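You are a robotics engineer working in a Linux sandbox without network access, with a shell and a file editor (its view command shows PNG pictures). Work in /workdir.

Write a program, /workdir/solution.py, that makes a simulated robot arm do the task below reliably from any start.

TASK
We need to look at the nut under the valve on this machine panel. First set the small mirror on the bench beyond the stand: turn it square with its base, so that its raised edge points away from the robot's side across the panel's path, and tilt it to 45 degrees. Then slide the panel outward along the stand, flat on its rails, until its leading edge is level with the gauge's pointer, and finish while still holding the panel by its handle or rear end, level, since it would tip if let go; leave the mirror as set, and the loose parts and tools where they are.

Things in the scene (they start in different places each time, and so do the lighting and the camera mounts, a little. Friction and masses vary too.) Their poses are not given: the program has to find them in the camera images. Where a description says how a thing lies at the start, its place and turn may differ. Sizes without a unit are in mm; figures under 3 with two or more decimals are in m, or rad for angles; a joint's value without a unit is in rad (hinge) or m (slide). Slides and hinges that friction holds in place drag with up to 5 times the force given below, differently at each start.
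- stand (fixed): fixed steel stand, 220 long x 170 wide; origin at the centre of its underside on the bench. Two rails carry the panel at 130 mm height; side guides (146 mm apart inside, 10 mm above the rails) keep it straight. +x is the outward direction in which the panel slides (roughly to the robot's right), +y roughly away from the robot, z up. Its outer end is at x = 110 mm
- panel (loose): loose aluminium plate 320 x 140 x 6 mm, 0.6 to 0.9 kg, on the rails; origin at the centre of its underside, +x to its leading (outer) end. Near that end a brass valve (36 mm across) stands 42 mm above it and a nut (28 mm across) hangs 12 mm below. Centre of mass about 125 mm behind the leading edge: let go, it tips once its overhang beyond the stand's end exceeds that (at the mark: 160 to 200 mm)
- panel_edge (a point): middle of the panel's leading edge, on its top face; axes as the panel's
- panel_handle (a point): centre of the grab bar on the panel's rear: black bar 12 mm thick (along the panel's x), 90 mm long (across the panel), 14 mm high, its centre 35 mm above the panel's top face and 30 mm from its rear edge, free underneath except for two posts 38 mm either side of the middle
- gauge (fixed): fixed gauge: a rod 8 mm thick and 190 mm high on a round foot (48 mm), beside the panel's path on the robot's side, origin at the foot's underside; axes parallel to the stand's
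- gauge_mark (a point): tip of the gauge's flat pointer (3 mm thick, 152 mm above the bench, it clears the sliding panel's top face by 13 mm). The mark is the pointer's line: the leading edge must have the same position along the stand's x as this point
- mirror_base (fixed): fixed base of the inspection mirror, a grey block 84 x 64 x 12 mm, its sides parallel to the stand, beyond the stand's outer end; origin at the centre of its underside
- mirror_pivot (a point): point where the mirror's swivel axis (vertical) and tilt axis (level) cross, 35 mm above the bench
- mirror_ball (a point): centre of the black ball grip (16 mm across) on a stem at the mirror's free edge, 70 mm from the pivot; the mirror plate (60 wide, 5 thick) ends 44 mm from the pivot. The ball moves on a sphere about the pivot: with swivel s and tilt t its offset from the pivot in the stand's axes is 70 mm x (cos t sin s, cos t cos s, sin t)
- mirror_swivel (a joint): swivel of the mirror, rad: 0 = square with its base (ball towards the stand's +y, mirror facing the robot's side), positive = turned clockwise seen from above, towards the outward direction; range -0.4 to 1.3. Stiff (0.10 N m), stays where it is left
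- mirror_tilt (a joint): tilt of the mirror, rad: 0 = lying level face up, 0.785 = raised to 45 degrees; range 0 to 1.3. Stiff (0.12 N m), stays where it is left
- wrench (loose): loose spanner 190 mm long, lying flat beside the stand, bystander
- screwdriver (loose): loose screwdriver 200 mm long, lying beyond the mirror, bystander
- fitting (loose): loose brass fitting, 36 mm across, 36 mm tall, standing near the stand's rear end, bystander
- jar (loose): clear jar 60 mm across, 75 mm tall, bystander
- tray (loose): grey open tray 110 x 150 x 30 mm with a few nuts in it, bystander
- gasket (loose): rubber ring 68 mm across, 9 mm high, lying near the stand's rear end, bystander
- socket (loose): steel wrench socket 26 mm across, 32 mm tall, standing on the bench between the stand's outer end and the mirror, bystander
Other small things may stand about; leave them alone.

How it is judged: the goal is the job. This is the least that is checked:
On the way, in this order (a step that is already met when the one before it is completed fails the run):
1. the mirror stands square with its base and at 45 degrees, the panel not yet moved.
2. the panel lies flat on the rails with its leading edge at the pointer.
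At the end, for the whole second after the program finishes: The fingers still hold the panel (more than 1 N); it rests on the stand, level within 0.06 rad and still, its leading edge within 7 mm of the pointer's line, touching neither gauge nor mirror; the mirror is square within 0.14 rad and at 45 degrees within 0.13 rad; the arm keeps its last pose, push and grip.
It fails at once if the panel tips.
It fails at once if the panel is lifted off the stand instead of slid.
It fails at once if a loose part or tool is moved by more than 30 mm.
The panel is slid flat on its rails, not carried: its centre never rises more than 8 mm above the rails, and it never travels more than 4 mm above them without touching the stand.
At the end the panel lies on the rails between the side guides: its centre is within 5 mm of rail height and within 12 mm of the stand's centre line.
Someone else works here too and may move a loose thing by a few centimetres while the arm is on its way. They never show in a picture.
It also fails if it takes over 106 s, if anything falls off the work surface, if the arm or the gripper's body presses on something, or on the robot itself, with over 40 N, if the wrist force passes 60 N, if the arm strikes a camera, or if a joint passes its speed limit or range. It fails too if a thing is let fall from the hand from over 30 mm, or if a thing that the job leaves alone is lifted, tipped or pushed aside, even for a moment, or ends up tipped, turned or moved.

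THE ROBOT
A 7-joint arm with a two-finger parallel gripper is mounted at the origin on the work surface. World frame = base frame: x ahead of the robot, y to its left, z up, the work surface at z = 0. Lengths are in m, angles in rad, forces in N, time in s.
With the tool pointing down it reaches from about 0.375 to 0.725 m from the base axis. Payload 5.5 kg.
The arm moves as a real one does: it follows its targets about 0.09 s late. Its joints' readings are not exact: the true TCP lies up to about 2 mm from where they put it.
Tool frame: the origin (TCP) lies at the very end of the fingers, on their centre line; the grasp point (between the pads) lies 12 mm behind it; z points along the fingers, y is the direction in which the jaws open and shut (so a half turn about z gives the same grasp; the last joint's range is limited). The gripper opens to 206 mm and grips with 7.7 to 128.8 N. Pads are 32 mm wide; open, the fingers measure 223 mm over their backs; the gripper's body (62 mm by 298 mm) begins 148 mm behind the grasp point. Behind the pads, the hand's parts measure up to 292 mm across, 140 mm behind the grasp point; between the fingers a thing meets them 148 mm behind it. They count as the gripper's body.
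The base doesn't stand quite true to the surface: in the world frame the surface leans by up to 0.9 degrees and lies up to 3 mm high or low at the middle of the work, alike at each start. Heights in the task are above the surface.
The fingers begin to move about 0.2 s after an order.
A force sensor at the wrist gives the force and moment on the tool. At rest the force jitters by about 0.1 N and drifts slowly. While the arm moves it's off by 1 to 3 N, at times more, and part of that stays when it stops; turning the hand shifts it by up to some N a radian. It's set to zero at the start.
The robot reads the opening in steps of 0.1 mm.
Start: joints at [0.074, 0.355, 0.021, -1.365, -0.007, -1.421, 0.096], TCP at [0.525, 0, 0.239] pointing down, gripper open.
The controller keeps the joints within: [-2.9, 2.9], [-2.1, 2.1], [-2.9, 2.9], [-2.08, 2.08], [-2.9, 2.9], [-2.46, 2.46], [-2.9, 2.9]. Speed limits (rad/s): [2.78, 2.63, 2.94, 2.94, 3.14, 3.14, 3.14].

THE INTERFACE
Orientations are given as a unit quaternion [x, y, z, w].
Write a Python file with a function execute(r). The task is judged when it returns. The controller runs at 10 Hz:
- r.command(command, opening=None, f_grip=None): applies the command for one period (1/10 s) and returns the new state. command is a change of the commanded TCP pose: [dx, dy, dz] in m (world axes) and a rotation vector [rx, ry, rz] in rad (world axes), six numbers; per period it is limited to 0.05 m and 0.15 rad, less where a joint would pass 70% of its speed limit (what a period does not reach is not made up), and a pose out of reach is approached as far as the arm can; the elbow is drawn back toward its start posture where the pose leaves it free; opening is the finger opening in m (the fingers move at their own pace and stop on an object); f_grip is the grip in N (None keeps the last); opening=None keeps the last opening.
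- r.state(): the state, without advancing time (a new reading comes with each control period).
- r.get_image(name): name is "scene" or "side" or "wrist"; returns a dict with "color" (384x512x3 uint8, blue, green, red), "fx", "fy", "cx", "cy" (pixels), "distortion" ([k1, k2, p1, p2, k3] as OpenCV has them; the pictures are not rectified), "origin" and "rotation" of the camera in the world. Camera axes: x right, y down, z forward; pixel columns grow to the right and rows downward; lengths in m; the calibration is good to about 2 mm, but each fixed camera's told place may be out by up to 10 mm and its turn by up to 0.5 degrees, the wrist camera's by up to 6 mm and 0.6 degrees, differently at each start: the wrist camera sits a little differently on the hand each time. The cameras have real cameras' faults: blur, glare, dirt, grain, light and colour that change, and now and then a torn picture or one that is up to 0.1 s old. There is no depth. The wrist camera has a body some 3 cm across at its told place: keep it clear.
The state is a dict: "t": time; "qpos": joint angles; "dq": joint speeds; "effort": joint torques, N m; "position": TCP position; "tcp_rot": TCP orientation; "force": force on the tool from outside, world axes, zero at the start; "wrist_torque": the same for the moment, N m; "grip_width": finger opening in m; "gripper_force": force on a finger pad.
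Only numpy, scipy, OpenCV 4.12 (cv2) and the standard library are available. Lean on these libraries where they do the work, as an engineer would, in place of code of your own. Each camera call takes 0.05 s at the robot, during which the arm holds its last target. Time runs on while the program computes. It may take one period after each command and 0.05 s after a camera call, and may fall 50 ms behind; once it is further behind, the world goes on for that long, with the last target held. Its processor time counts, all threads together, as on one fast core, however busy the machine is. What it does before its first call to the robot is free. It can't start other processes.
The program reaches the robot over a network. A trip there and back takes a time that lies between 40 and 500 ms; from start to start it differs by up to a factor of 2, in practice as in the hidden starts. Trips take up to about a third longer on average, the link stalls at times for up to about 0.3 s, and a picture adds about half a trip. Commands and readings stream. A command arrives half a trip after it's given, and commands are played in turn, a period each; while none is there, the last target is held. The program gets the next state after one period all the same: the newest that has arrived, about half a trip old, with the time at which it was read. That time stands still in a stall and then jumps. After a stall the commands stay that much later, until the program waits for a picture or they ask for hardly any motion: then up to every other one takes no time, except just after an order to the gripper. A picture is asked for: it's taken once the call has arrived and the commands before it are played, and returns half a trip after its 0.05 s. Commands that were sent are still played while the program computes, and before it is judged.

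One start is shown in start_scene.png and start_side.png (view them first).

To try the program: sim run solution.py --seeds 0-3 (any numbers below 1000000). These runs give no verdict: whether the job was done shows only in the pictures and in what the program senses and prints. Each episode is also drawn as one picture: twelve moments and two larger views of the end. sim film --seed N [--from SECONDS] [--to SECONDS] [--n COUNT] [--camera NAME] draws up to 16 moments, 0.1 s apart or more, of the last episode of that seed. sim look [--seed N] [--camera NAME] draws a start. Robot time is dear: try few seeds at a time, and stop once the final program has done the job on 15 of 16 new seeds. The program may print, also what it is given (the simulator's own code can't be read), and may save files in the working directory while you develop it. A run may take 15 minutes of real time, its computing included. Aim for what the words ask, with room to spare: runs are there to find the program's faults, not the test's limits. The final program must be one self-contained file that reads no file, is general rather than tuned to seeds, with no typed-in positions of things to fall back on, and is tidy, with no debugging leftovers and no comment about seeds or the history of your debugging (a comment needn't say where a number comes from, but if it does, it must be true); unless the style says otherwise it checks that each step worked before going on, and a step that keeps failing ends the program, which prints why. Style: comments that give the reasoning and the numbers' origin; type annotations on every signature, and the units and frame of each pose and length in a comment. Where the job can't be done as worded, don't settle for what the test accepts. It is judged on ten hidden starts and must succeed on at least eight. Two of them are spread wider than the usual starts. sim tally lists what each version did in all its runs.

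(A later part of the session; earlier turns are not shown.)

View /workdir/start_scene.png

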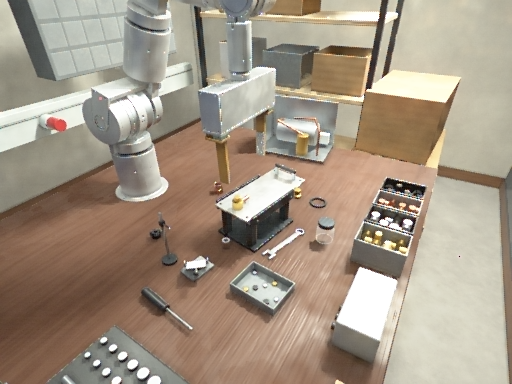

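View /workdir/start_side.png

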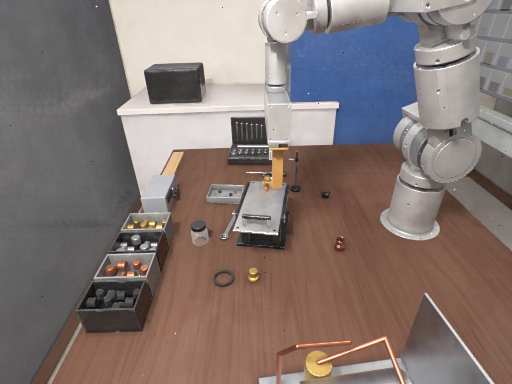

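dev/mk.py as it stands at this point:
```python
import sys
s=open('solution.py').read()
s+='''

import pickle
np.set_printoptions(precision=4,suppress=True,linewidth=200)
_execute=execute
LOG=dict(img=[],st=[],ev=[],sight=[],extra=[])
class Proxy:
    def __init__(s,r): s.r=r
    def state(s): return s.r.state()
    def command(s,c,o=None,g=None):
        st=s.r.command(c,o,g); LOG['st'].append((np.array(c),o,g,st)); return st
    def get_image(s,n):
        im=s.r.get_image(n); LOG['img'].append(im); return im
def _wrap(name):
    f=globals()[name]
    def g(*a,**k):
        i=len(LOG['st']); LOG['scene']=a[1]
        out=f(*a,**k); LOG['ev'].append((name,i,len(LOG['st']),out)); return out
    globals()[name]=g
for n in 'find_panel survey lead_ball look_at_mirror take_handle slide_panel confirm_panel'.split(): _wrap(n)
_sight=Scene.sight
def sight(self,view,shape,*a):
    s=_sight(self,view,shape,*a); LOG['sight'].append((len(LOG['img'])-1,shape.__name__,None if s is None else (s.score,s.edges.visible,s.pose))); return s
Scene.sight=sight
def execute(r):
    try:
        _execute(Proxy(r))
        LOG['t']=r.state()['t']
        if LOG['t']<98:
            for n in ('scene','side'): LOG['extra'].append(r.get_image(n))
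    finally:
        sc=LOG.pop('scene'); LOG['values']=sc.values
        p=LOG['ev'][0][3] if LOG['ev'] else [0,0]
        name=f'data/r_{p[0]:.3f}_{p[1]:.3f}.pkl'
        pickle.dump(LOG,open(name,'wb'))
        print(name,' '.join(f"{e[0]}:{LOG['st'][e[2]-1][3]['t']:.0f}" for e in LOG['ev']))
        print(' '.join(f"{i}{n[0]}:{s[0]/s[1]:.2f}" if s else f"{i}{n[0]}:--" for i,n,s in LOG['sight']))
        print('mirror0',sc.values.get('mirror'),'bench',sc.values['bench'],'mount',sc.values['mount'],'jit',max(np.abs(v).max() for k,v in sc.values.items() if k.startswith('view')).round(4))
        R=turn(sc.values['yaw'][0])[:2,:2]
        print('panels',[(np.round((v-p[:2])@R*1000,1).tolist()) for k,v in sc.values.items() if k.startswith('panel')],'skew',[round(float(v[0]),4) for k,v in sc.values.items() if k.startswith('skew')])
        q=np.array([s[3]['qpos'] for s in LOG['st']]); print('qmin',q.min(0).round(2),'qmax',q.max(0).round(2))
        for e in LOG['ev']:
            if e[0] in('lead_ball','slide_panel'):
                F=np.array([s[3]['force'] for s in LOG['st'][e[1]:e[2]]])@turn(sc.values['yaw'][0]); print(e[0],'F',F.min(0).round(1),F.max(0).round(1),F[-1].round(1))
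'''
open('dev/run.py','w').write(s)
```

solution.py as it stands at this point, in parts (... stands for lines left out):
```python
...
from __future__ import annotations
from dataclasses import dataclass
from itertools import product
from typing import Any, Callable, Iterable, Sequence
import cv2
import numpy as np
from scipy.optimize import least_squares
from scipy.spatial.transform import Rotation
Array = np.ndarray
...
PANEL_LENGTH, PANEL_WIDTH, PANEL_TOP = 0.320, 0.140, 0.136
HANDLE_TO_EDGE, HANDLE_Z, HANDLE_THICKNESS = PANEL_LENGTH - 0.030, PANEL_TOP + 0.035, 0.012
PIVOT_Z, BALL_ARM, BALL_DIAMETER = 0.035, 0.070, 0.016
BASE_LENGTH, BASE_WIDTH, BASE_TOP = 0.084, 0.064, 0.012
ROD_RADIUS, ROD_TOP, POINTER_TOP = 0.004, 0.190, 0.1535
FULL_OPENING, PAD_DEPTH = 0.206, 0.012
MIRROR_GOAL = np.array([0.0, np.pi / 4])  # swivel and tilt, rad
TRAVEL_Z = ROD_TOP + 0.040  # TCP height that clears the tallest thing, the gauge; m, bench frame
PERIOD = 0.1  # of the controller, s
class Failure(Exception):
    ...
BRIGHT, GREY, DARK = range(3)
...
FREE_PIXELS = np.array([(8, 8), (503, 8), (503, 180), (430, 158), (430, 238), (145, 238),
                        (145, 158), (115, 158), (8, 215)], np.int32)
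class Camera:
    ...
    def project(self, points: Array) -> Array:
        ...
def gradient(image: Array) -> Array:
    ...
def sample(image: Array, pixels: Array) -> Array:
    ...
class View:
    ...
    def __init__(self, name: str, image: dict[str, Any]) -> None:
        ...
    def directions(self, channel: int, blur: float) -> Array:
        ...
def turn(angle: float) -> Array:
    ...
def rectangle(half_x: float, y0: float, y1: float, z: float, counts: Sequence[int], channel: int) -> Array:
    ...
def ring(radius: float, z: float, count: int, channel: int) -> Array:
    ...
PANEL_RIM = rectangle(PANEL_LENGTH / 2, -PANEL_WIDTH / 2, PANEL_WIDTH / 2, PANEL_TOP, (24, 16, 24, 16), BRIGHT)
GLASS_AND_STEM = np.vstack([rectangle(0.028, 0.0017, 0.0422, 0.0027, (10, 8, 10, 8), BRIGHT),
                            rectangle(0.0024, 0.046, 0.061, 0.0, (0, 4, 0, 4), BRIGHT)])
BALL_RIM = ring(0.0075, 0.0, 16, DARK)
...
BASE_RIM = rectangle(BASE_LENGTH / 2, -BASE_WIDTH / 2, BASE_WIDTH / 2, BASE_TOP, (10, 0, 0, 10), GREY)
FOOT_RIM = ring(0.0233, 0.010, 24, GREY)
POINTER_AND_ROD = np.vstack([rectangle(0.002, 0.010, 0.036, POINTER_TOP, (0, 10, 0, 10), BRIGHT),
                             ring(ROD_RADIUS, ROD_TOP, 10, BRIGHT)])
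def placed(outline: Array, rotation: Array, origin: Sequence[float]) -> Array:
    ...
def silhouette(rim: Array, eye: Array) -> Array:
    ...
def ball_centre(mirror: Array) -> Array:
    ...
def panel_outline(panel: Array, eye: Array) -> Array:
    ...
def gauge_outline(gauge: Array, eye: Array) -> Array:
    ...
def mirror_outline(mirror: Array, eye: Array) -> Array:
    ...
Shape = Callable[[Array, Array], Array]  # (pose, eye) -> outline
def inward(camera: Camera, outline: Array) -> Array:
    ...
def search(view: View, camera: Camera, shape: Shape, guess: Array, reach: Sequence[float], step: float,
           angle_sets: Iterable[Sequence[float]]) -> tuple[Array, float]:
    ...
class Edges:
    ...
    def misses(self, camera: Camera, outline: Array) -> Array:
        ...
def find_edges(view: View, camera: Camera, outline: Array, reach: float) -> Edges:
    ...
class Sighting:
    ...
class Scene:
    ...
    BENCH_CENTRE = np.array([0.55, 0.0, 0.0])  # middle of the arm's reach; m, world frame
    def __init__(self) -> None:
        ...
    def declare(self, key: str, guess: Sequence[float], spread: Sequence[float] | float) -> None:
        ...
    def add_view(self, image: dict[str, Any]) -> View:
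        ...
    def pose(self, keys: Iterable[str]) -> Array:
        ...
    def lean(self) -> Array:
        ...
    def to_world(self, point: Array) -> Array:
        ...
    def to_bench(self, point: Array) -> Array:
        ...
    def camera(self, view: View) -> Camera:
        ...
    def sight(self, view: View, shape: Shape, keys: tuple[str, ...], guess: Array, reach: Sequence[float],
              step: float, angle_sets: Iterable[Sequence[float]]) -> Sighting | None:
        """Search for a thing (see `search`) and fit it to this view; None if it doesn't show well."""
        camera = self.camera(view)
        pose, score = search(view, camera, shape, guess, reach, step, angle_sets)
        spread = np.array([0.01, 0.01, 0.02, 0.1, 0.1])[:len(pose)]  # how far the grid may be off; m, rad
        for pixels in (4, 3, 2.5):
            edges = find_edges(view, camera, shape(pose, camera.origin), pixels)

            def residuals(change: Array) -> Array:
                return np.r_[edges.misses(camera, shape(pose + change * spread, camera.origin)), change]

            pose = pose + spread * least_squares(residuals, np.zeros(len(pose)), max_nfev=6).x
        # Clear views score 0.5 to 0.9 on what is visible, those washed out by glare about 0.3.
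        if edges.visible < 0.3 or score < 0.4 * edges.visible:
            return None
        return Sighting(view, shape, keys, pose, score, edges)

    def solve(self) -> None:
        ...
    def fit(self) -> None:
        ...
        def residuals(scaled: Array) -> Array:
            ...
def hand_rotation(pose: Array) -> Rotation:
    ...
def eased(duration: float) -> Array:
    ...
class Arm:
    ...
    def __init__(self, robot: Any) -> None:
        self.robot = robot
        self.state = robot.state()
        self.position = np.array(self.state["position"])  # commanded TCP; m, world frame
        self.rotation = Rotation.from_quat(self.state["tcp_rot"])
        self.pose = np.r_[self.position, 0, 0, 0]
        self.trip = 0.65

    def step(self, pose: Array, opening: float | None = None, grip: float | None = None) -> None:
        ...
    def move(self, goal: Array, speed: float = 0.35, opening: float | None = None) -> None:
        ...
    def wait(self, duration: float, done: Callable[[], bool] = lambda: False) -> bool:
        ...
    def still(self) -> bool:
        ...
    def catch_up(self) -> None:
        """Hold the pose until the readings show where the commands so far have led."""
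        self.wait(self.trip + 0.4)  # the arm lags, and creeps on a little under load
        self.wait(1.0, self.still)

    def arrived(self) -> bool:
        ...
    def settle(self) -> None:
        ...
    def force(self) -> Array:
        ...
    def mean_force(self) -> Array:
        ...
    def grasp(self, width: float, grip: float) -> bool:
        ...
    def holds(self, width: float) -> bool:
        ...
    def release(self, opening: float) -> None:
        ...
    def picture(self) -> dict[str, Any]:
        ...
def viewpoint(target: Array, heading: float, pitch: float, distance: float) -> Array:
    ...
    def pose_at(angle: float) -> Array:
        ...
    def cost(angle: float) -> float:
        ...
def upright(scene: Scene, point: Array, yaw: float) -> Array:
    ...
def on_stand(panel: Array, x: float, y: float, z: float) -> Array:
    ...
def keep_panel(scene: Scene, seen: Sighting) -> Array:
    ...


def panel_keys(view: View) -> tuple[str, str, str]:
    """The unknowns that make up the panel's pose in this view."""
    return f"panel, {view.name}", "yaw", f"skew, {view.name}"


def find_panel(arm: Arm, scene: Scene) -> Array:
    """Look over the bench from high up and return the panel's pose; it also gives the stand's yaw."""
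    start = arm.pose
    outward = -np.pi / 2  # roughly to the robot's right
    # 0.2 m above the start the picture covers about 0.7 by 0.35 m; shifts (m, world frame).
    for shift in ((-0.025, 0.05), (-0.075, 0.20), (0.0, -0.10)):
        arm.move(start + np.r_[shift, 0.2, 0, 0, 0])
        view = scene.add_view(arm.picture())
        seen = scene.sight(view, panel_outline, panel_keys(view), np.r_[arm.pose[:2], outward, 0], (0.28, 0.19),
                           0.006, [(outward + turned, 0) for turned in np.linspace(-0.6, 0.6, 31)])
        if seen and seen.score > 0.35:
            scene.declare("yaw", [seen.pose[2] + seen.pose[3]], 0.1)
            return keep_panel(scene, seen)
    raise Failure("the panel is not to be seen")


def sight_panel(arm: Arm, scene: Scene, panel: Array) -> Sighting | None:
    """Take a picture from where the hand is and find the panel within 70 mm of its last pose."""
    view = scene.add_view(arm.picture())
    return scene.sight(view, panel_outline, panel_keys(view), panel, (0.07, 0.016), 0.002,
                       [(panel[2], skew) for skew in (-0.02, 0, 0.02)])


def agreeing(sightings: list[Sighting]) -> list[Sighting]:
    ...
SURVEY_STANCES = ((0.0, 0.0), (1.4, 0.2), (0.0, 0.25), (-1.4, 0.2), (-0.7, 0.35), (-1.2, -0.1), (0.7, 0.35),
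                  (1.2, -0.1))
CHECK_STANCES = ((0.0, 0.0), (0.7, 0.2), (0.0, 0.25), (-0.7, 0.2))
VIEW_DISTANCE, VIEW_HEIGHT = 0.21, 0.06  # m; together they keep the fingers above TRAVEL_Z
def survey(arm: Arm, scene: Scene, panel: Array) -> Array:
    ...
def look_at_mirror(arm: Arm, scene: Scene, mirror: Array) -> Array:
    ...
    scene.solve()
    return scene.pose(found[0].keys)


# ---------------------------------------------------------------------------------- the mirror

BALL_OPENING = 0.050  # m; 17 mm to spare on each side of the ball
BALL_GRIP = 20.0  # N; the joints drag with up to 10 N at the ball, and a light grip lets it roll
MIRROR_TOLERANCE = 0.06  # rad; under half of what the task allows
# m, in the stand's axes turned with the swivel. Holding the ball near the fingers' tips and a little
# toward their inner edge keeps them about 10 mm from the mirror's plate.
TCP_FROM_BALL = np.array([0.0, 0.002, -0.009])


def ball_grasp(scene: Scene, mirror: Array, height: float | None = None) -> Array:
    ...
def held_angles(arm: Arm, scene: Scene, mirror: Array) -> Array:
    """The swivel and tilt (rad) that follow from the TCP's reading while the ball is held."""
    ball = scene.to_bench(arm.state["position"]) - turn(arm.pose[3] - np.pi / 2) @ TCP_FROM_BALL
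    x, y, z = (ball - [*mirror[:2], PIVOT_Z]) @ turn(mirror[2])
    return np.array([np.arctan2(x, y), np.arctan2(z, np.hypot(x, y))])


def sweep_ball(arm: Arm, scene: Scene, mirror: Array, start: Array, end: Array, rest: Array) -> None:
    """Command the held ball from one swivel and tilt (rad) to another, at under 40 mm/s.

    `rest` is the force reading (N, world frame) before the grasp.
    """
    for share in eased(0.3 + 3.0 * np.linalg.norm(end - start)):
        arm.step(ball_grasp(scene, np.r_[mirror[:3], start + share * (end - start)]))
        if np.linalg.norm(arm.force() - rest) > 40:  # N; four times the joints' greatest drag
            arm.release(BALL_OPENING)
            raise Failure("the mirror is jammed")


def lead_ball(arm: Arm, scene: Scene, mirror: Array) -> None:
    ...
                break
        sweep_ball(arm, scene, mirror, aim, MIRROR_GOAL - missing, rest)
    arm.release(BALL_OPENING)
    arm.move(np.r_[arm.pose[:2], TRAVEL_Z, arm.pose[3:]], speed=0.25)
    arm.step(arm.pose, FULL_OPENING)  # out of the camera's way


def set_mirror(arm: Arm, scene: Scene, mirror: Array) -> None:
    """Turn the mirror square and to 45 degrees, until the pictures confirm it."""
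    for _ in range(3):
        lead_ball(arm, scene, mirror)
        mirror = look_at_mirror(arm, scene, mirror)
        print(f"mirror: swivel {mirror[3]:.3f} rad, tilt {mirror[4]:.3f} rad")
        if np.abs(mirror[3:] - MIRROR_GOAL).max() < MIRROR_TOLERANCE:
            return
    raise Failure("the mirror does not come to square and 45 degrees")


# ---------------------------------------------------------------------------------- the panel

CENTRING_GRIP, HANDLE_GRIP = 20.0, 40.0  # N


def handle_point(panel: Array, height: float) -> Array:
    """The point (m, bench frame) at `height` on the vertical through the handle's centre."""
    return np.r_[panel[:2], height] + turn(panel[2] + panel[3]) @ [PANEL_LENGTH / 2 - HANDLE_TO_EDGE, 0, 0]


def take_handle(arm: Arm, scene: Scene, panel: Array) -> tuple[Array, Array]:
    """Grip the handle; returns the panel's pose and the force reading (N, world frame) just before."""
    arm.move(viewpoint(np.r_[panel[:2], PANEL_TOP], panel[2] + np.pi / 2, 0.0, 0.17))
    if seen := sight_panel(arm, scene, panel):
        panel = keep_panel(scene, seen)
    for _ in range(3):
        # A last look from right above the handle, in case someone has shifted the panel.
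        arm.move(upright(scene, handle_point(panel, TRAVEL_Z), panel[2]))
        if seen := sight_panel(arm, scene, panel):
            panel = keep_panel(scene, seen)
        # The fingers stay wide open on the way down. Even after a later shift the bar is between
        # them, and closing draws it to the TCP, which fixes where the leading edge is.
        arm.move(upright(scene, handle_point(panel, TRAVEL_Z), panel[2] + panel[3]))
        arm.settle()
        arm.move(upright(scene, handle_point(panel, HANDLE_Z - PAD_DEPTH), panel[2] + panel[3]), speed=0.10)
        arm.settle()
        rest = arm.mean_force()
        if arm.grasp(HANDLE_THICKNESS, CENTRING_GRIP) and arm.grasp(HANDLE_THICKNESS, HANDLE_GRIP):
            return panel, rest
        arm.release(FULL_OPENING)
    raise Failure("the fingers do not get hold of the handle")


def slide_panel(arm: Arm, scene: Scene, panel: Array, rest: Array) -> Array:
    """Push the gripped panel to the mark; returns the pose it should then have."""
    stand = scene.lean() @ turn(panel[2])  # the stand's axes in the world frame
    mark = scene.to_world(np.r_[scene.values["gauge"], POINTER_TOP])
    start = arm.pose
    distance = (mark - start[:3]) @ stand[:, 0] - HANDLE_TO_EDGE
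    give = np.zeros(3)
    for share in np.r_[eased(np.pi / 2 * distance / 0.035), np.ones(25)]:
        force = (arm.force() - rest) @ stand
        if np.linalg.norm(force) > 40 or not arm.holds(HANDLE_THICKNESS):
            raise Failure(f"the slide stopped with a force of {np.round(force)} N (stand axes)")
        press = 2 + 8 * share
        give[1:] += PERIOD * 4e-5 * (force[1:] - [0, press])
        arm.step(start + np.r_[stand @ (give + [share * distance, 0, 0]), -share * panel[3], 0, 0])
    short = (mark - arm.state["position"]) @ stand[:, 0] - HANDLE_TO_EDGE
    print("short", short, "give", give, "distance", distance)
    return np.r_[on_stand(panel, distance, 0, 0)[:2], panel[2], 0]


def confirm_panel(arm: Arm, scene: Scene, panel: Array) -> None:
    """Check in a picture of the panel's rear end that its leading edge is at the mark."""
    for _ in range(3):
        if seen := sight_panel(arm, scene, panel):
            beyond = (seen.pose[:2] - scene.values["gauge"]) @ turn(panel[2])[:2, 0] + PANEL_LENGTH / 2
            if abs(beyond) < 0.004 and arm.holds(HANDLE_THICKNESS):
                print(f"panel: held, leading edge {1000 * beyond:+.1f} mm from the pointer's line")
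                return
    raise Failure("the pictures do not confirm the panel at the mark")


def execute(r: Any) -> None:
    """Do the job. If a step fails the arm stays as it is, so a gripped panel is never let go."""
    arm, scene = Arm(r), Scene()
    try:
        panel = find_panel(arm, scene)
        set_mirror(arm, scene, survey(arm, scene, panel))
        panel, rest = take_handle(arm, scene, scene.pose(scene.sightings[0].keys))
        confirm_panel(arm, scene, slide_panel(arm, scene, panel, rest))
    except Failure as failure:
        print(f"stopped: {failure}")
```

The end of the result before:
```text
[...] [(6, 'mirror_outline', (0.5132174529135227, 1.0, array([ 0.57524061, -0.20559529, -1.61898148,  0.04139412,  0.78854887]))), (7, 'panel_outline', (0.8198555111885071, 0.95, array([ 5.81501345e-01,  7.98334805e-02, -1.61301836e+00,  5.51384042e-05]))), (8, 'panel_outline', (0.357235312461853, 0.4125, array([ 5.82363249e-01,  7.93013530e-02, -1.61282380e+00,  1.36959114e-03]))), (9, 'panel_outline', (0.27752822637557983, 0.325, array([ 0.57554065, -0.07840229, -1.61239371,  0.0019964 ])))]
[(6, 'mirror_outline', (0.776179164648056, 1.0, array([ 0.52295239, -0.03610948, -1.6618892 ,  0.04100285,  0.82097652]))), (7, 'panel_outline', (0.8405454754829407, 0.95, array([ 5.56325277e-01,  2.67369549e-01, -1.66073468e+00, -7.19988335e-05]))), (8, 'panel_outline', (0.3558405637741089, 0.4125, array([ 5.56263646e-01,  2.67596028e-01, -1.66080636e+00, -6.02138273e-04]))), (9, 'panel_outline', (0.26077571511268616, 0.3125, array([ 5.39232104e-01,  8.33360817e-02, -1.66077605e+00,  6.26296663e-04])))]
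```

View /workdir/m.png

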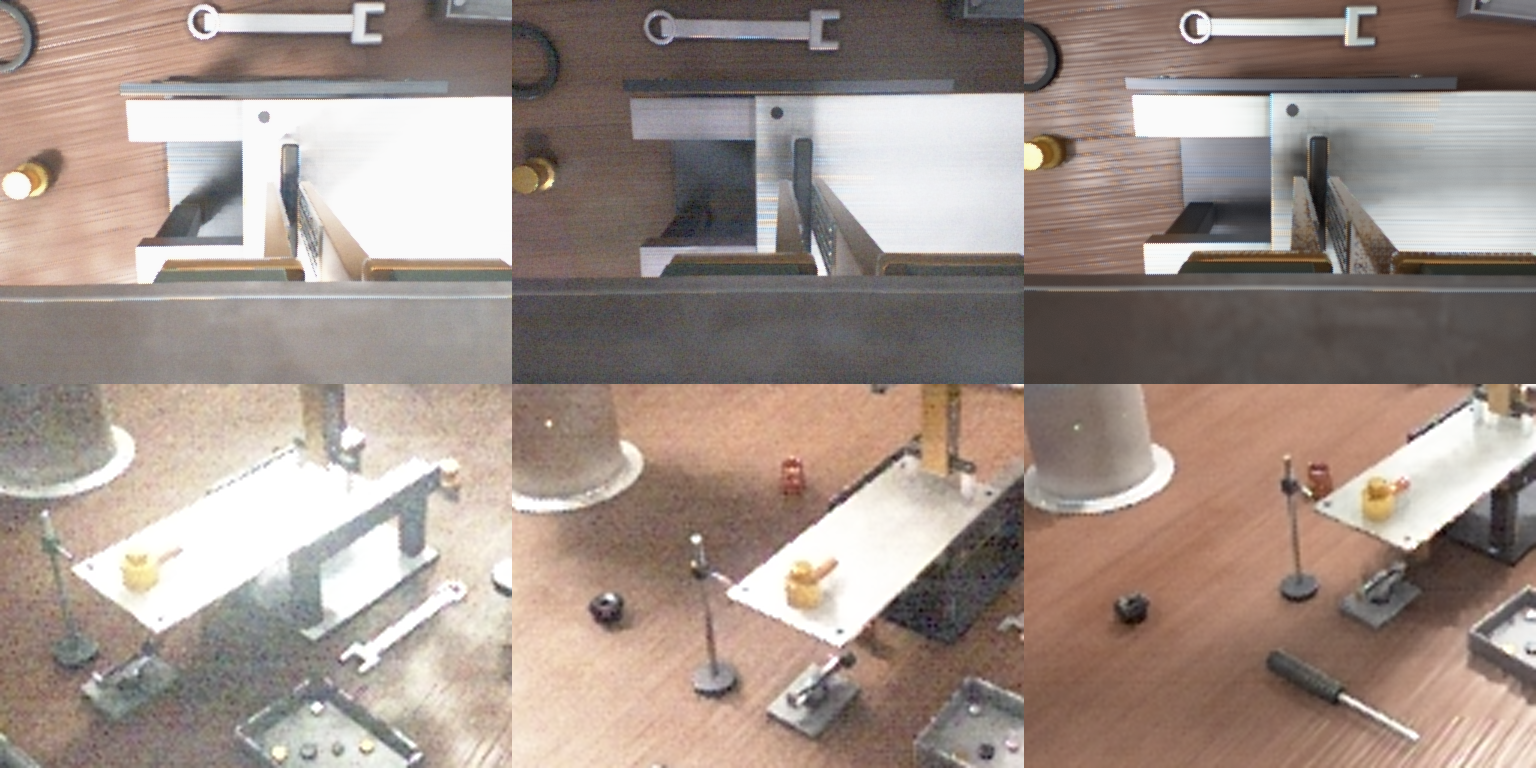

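```bash
cd /workdir; python3 - <<'E'
s=open('solution.py').read()
def rep(a,b):
    global s
    assert s.count(a)==1,a
    s=s.replace(a,b)
a=s.index('def sweep_ball'); b=s.index('def set_mirror')
s=s[:a]+'''def sweep_ball(arm: Arm, scene: Scene, mirror: Array) -> None:
    """Lead the held ball over its sphere to the goal, at under 40 mm/s; stops early if it jams.

    The joints' drag bends the arm by some 5 mm, or 0.1 rad of swivel. The arm's readings show
    that, so the aim is then put past the goal by what is missing.
    """
    aim, way = mirror[3:], MIRROR_GOAL - mirror[3:]
    for _ in range(3):
        for share in eased(0.3 + 3.0 * np.linalg.norm(way)):
            arm.step(ball_grasp(scene, np.r_[mirror[:3], aim + share * way]))
            if np.linalg.norm(arm.force()) > 45:  # N; the wrist may take 60
                return
        arm.catch_up()
        aim, way = aim + way, np.clip(MIRROR_GOAL - held_angles(arm, scene, mirror), -0.15, 0.15)
        if np.abs(way).max() < 0.025:
            return


def lead_ball(arm: Arm, scene: Scene, mirror: Array) -> None:
    """Take the ball from above, bring it to the goal, let go and withdraw upward."""
    arm.move(ball_grasp(scene, mirror, TRAVEL_Z), opening=BALL_OPENING)
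    arm.settle()
    arm.move(ball_grasp(scene, mirror), speed=0.15)
    arm.settle()
    if arm.grasp(BALL_DIAMETER, BALL_GRIP):
        sweep_ball(arm, scene, mirror)
    arm.release(BALL_OPENING)
    arm.move(np.r_[arm.pose[:2], TRAVEL_Z, arm.pose[3:]], speed=0.25)
    arm.step(arm.pose, FULL_OPENING)  # out of the camera's way


'''+s[b:]
rep("BALL_GRIP = 20.0  # N; the joints drag with up to 10 N at the ball, and a light grip lets it roll","BALL_GRIP = 16.0  # N; enough for the joints' drag (up to 10 N at the ball), yet the ball can roll")
rep("        self.trip = 0.65\n","")
rep("self.wait(self.trip + 0.4)  # the arm lags, and creeps on a little under load","self.wait(1.0)  # the slowest trip (0.67 s) and a stall (0.3 s)")
rep('''def find_panel(arm: Arm, scene: Scene) -> Array:
    """Look over the bench from high up and return the panel's pose; it also gives the stand's yaw."""''','''def find_panel(arm: Arm, scene: Scene) -> Sighting:
    """Look over the bench from high up for the panel, which also gives the stand's yaw."""''')
rep('''            return keep_panel(scene, seen)
''','''            keep_panel(scene, seen)
            return seen
''')
rep('''panel: Array) -> Sighting | None:
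    """Take a picture from where the hand is and find the panel within 70 mm of its last pose."""''','''panel: Array, reach: float = 0.07) -> Sighting | None:
    """Take a picture and find the panel within `reach` (m, along the rails) of its last pose."""''')
rep("(0.07, 0.016)","(reach, 0.016)")
a=s.index('def slide_panel')
s=s[:a]+'''def slide_panel(arm: Arm, scene: Scene, panel: Array, rest: Array) -> Array:
    """Push the gripped panel to the mark and hold it down; returns the pose it should then have.

    `rest` is the force reading (N, world frame) before the grasp.
    """
    stand = scene.lean() @ turn(panel[2])  # the stand's axes in the world frame
    mark = scene.to_world(np.r_[scene.values["gauge"], POINTER_TOP])
    start = arm.pose
    distance = (mark - start[:3]) @ stand[:, 0] - HANDLE_TO_EDGE
    if not 0 < distance < 0.3:  # m; the handle would not stay over the stand
        raise Failure(f"a slide of {distance:.3f} m is not plausible")
    give = np.zeros(2)  # how far the hand has yielded sideways and upward, m

    def push(share: float) -> Array:
        """Command this share of the way for a period; returns the force on the hand (N, stand axes)."""
        force = (arm.force() - rest) @ stand
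        if np.linalg.norm(force) > 45 or not arm.holds(HANDLE_THICKNESS):
            raise Failure(f"the panel jams or slips, with {np.round(force)} N on the hand (stand axes)")
        # The handle starts up to 50 mm behind the rails, where pressing it would tip the panel
        # backward. So the hold-down force sets in only once it is over them.
        travel = share * distance
        press = np.interp(travel, (0.06, 0.11), (0.0, HOLD_DOWN))
        give[:] = np.clip(give + PERIOD * YIELD_RATE * (force[1:] - [0, press]), -0.006, 0.006)
        lift = np.interp(travel, (0.0, 0.006), (0.0, SAG))
        # Any skew of the panel is taken out on the way.
        arm.step(start + np.r_[stand @ [travel, give[0], give[1] + lift], -share * panel[3], 0, 0])
        return force

    for share in eased(np.pi / 2 * distance / SLIDE_SPEED):
        push(share)
    calm = 0
    for _ in range(round(8.0 / PERIOD)):
        pressed = push(1.0)[2] > HOLD_DOWN / 2
        short = (mark - arm.state["position"]) @ stand[:, 0] - HANDLE_TO_EDGE
        calm = calm + 1 if pressed and abs(short) < 0.0015 and arm.still() else 0
        if calm * PERIOD >= 1.0:
            return np.r_[on_stand(panel, distance, 0, 0)[:2], panel[2], 0]
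    raise Failure("the panel does not come to rest on the rails at the mark")


def confirm_panel(arm: Arm, scene: Scene, panel: Array) -> None:
    """Check in a picture of the panel's rear end that its leading edge is at the mark."""
    for _ in range(3):
        # A short reach, since the rails' bare ends look like the panel's rear edge.
        if seen := sight_panel(arm, scene, panel, reach=0.02):
            beyond = (seen.pose[:2] - scene.values["gauge"]) @ turn(panel[2])[:2, 0] + PANEL_LENGTH / 2
            if abs(beyond) < 0.004 and arm.holds(HANDLE_THICKNESS):
                print(f"panel: held, leading edge {1000 * beyond:+.1f} mm from the pointer's line")
                return
    raise Failure("the pictures do not confirm the panel at the mark")


def execute(r: Any) -> None:
    """Do the job. If a step fails the arm stays as it is, so a gripped panel is never let go."""
    arm, scene = Arm(r), Scene()
    try:
        overview = find_panel(arm, scene)
        mirror = survey(arm, scene, scene.pose(overview.keys))
        set_mirror(arm, scene, mirror)
        panel, rest = take_handle(arm, scene, scene.pose(overview.keys))
        panel = slide_panel(arm, scene, panel, rest)
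        confirm_panel(arm, scene, panel)
    except Failure as failure:
        print(f"stopped: {failure}")
'''
rep("CENTRING_GRIP, HANDLE_GRIP = 20.0, 40.0  # N\n",'''CENTRING_GRIP, HANDLE_GRIP = 20.0, 40.0  # N
SLIDE_SPEED = 0.035  # at its peak, m/s
# N. At 200 mm overhang 0.9 kg act 75 mm beyond the stand's end and the handle is 90 mm behind
# it, so 7.4 N on the handle keep the panel flat.
HOLD_DOWN = 10.0
# m/s per N. The arm was measured to press with about 14 N/mm, so the loop's time constant is
# 1.8 s: twice the longest delay of the link, which keeps it from swinging.
YIELD_RATE = 4e-5
# m. The friction in the arm's joints was measured to press the hand down with 25 N as it sets
# off; raising it by this much offsets most of that.
SAG = 0.0015
''')
rep("if edges.visible < 0.3 or","if edges.visible < 0.25 or")
open('solution.py','w').write(s)
s=open('dev/mk.py').read()
s=s.replace("p=LOG['ev'][0][3] if","LOG['ev']=[(e[0],e[1],e[2],getattr(e[3],'pose',e[3])) for e in LOG['ev']]\n        p=LOG['ev'][0][3] if")
s=s.replace("        if LOG['t']<98:\n","""        if LOG['t']<98:
            post=[r.command(np.zeros(6)) for _ in range(18)]
            P=np.array([q['position'] for q in post]); T=np.array([q['t'] for q in post])
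            print('END t %.0f'%LOG['t'],'drift mm',np.ptp(P,axis=0)*1000,'vmax mm/s %.1f'%(np.linalg.norm(P[2:]-P[:-2],axis=1)/np.maximum(T[2:]-T[:-2],.1)*1000).max(),'F',post[-1]['force'].round(1))
""")
s=s.replace("F[-1].round(1))","F[-1].round(1),'early Fz max',F[:35,2].max().round(1))")
open('dev/mk.py','w').write(s)
E
python3 dev/mk.py; sim run dev/run.py --seeds 0,1,2,8
```

```text
seed 0: ran (56.43 s, 1.95 s of it while the program computed)
  peaks (forces smoothed over 0.04 s; joint_speed as a share of its limit): {'wrist_N': 19.71, 'joint_speed': 0.42}
  printed:
    mirror: swivel -0.012 rad, tilt 0.840 rad
    panel: held, leading edge +0.3 mm from the pointer's line
    END t 52 drift mm [0.0635 0.0242 0.0146] vmax mm/s 0.3 F [-0.4 -2.  10.3]
    data/r_0.485_0.006.pkl find_panel:1 survey:15 lead_ball:28 look_at_mirror:31 take_handle:42 slide_panel:51 confirm_panel:51
    0p:0.81 1m:0.74 1g:0.83 2m:0.42 2g:0.62 3m:0.71 3g:0.83 4m:-- 4g:0.61 5m:0.69 5g:0.80 6m:0.78 7m:0.50 8p:0.91 9p:0.88 10p:0.78
    mirror0 [0.6663 0.2853] bench [0.0001 0.0052 0.011 ] mount [-0.003  -0.0005  0.0005  0.0082  0.0048  0.0039] jit 0.0004
    panels [[-1.4, 3.5], [-0.5, 1.9], [-0.7, 2.7]] skew [-0.0004, 0.0, -0.001]
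    qmin [-0.72  0.15 -0.22 -1.61 -0.21 -1.98 -1.54] qmax [ 0.32  0.61  0.16 -0.83  0.22 -1.03  0.82]
    lead_ball F [ -1.9 -10.5 -15.9] [5.4 3.8 3.9] [ 1.1  0.6 -0.5] early Fz max 1.1
    slide_panel F [-2.2 -0.6 -3.9] [3.1 1.  9.2] [3.1 0.6 9.2] early Fz max -1.2
seed 1: stopped at 52.88 s: the force at the wrist passed 60 N (52.88 s, 1.88 s of it while the program computed)
  peaks (forces smoothed over 0.04 s; joint_speed as a share of its limit): {'wrist_N': 60.26, 'joint_speed': 0.39}
  printed:
    mirror: swivel -0.003 rad, tilt 0.802 rad
    stopped: the panel jams or slips, with [ -2. -11.  44.] N on the hand (stand axes)
    data/r_0.429_0.070.pkl find_panel:1 survey:13 lead_ball:29 look_at_mirror:32 take_handle:44
    0p:0.97 1m:0.81 1g:0.75 2m:0.73 2g:0.76 3m:0.73 3g:0.77 4m:0.70 4g:0.77 5m:0.76 6m:0.72 7p:0.89 8p:0.88
    mirror0 [0.9111 0.2138] bench [-0.0008  0.0061  0.0104] mount [ 0.0019 -0.001  -0.0024  0.0051  0.0031  0.0015] jit 0.0004
    panels [[3.9, 2.2], [3.1, 2.0], [2.9, 3.0]] skew [-0.0, 0.0004, 0.0002]
    qmin [-0.48  0.05 -0.15 -1.72 -0.24 -1.98 -1.76] qmax [ 0.58  0.69  0.17 -0.83  0.18 -1.08  0.65]
    lead_ball F [ -5.7 -15.4 -14.9] [9.3 5.5 4.5] [ 0.3 -0.1 -0. ] early Fz max 1.8
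seed 2: ran (61.73 s, 1.74 s of it while the program computed)
  peaks (forces smoothed over 0.04 s; joint_speed as a share of its limit): {'wrist_N': 23.43, 'joint_speed': 0.4}
  printed:
    mirror: swivel 0.031 rad, tilt 0.802 rad
    panel: held, leading edge +0.5 mm from the pointer's line
    END t 57 drift mm [0.0919 0.0438 0.0186] vmax mm/s 0.4 F [0.6 1.1 6.6]
    data/r_0.557_0.071.pkl find_panel:1 survey:14 lead_ball:31 look_at_mirror:34 take_handle:46 slide_panel:55 confirm_panel:56
    0p:0.85 1m:0.79 1g:0.80 2m:0.59 2g:0.81 3m:0.81 3g:0.84 4m:0.80 4g:0.85 5m:0.66 6m:0.66 7p:0.90 8p:0.86 9p:0.86
    mirror0 [0.8295 0.1868] bench [-0.0009  0.0047  0.0109] mount [-0.0021 -0.0028 -0.0029  0.0024 -0.0034 -0.001 ] jit 0.0003
    panels [[-5.2, 2.5], [-5.3, 2.0], [-5.5, 1.7]] skew [-0.0016, -0.0003, 0.0002]
    qmin [-0.46  0.24 -0.16 -1.4  -0.25 -1.98 -1.37] qmax [ 0.35  0.7   0.22 -0.83  0.22 -1.09  1.02]
    lead_ball F [ -5.1 -13.9 -20.1] [6.7 2.4 4.1] [ 0.3 -0.4 -2.2] early Fz max 1.4
    slide_panel F [-2.9 -1.4 -4.3] [0.2 0.5 9.7] [-2.3 -0.3  6.9] early Fz max 4.1
seed 8: ran (52.63 s, 1.8 s of it while the program computed)
  peaks (forces smoothed over 0.04 s; joint_speed as a share of its limit): {'wrist_N': 14.94, 'joint_speed': 0.39}
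  printed:
    mirror: swivel 0.016 rad, tilt 0.825 rad
    panel: held, leading edge -0.7 mm from the pointer's line
    END t 48 drift mm [0.1337 0.0281 0.0197] vmax mm/s 0.5 F [-2.5  0.   8.1]
    data/r_0.481_0.105.pkl find_panel:1 survey:12 lead_ball:25 look_at_mirror:28 take_handle:39 slide_panel:47 confirm_panel:48
    0p:0.85 1m:0.80 1g:0.82 2m:0.74 2g:0.80 3m:0.78 3g:0.80 4m:0.82 4g:0.84 5m:0.72 6m:0.64 7p:0.92 8p:0.92 9p:0.86
    mirror0 [0.6568 0.2089] bench [-0.0003  0.0042  0.0103] mount [ 0.0003  0.     -0.0002  0.0049 -0.0025 -0.0014] jit 0.0003
    panels [[-1.6, 1.7], [-2.2, 1.0], [-2.7, 1.0]] skew [-0.0007, -0.0, -0.0001]
    qmin [-0.38  0.16 -0.16 -1.59 -0.24 -1.98 -1.57] qmax [ 0.54  0.68  0.2  -0.83  0.21 -1.07  0.81]
    lead_ball F [ -3.8  -3.6 -11.2] [7.8 7.7 1.1] [-0.   1.2 -0.2] early Fz max 0.9
    slide_panel F [-1.9 -2.4 -4.5] [1.7 1.2 8.4] [-1.6 -2.4  8.4] early Fz max -1.3
seed 0 drawn, picture: /workdir/pics/film_17_0.png
seed 1 drawn, picture: /workdir/pics/film_17_1.png
seed 2 drawn, picture: /workdir/pics/film_17_2.png
seed 8 drawn, picture: /workdir/pics/film_17_8.png
4 run
```

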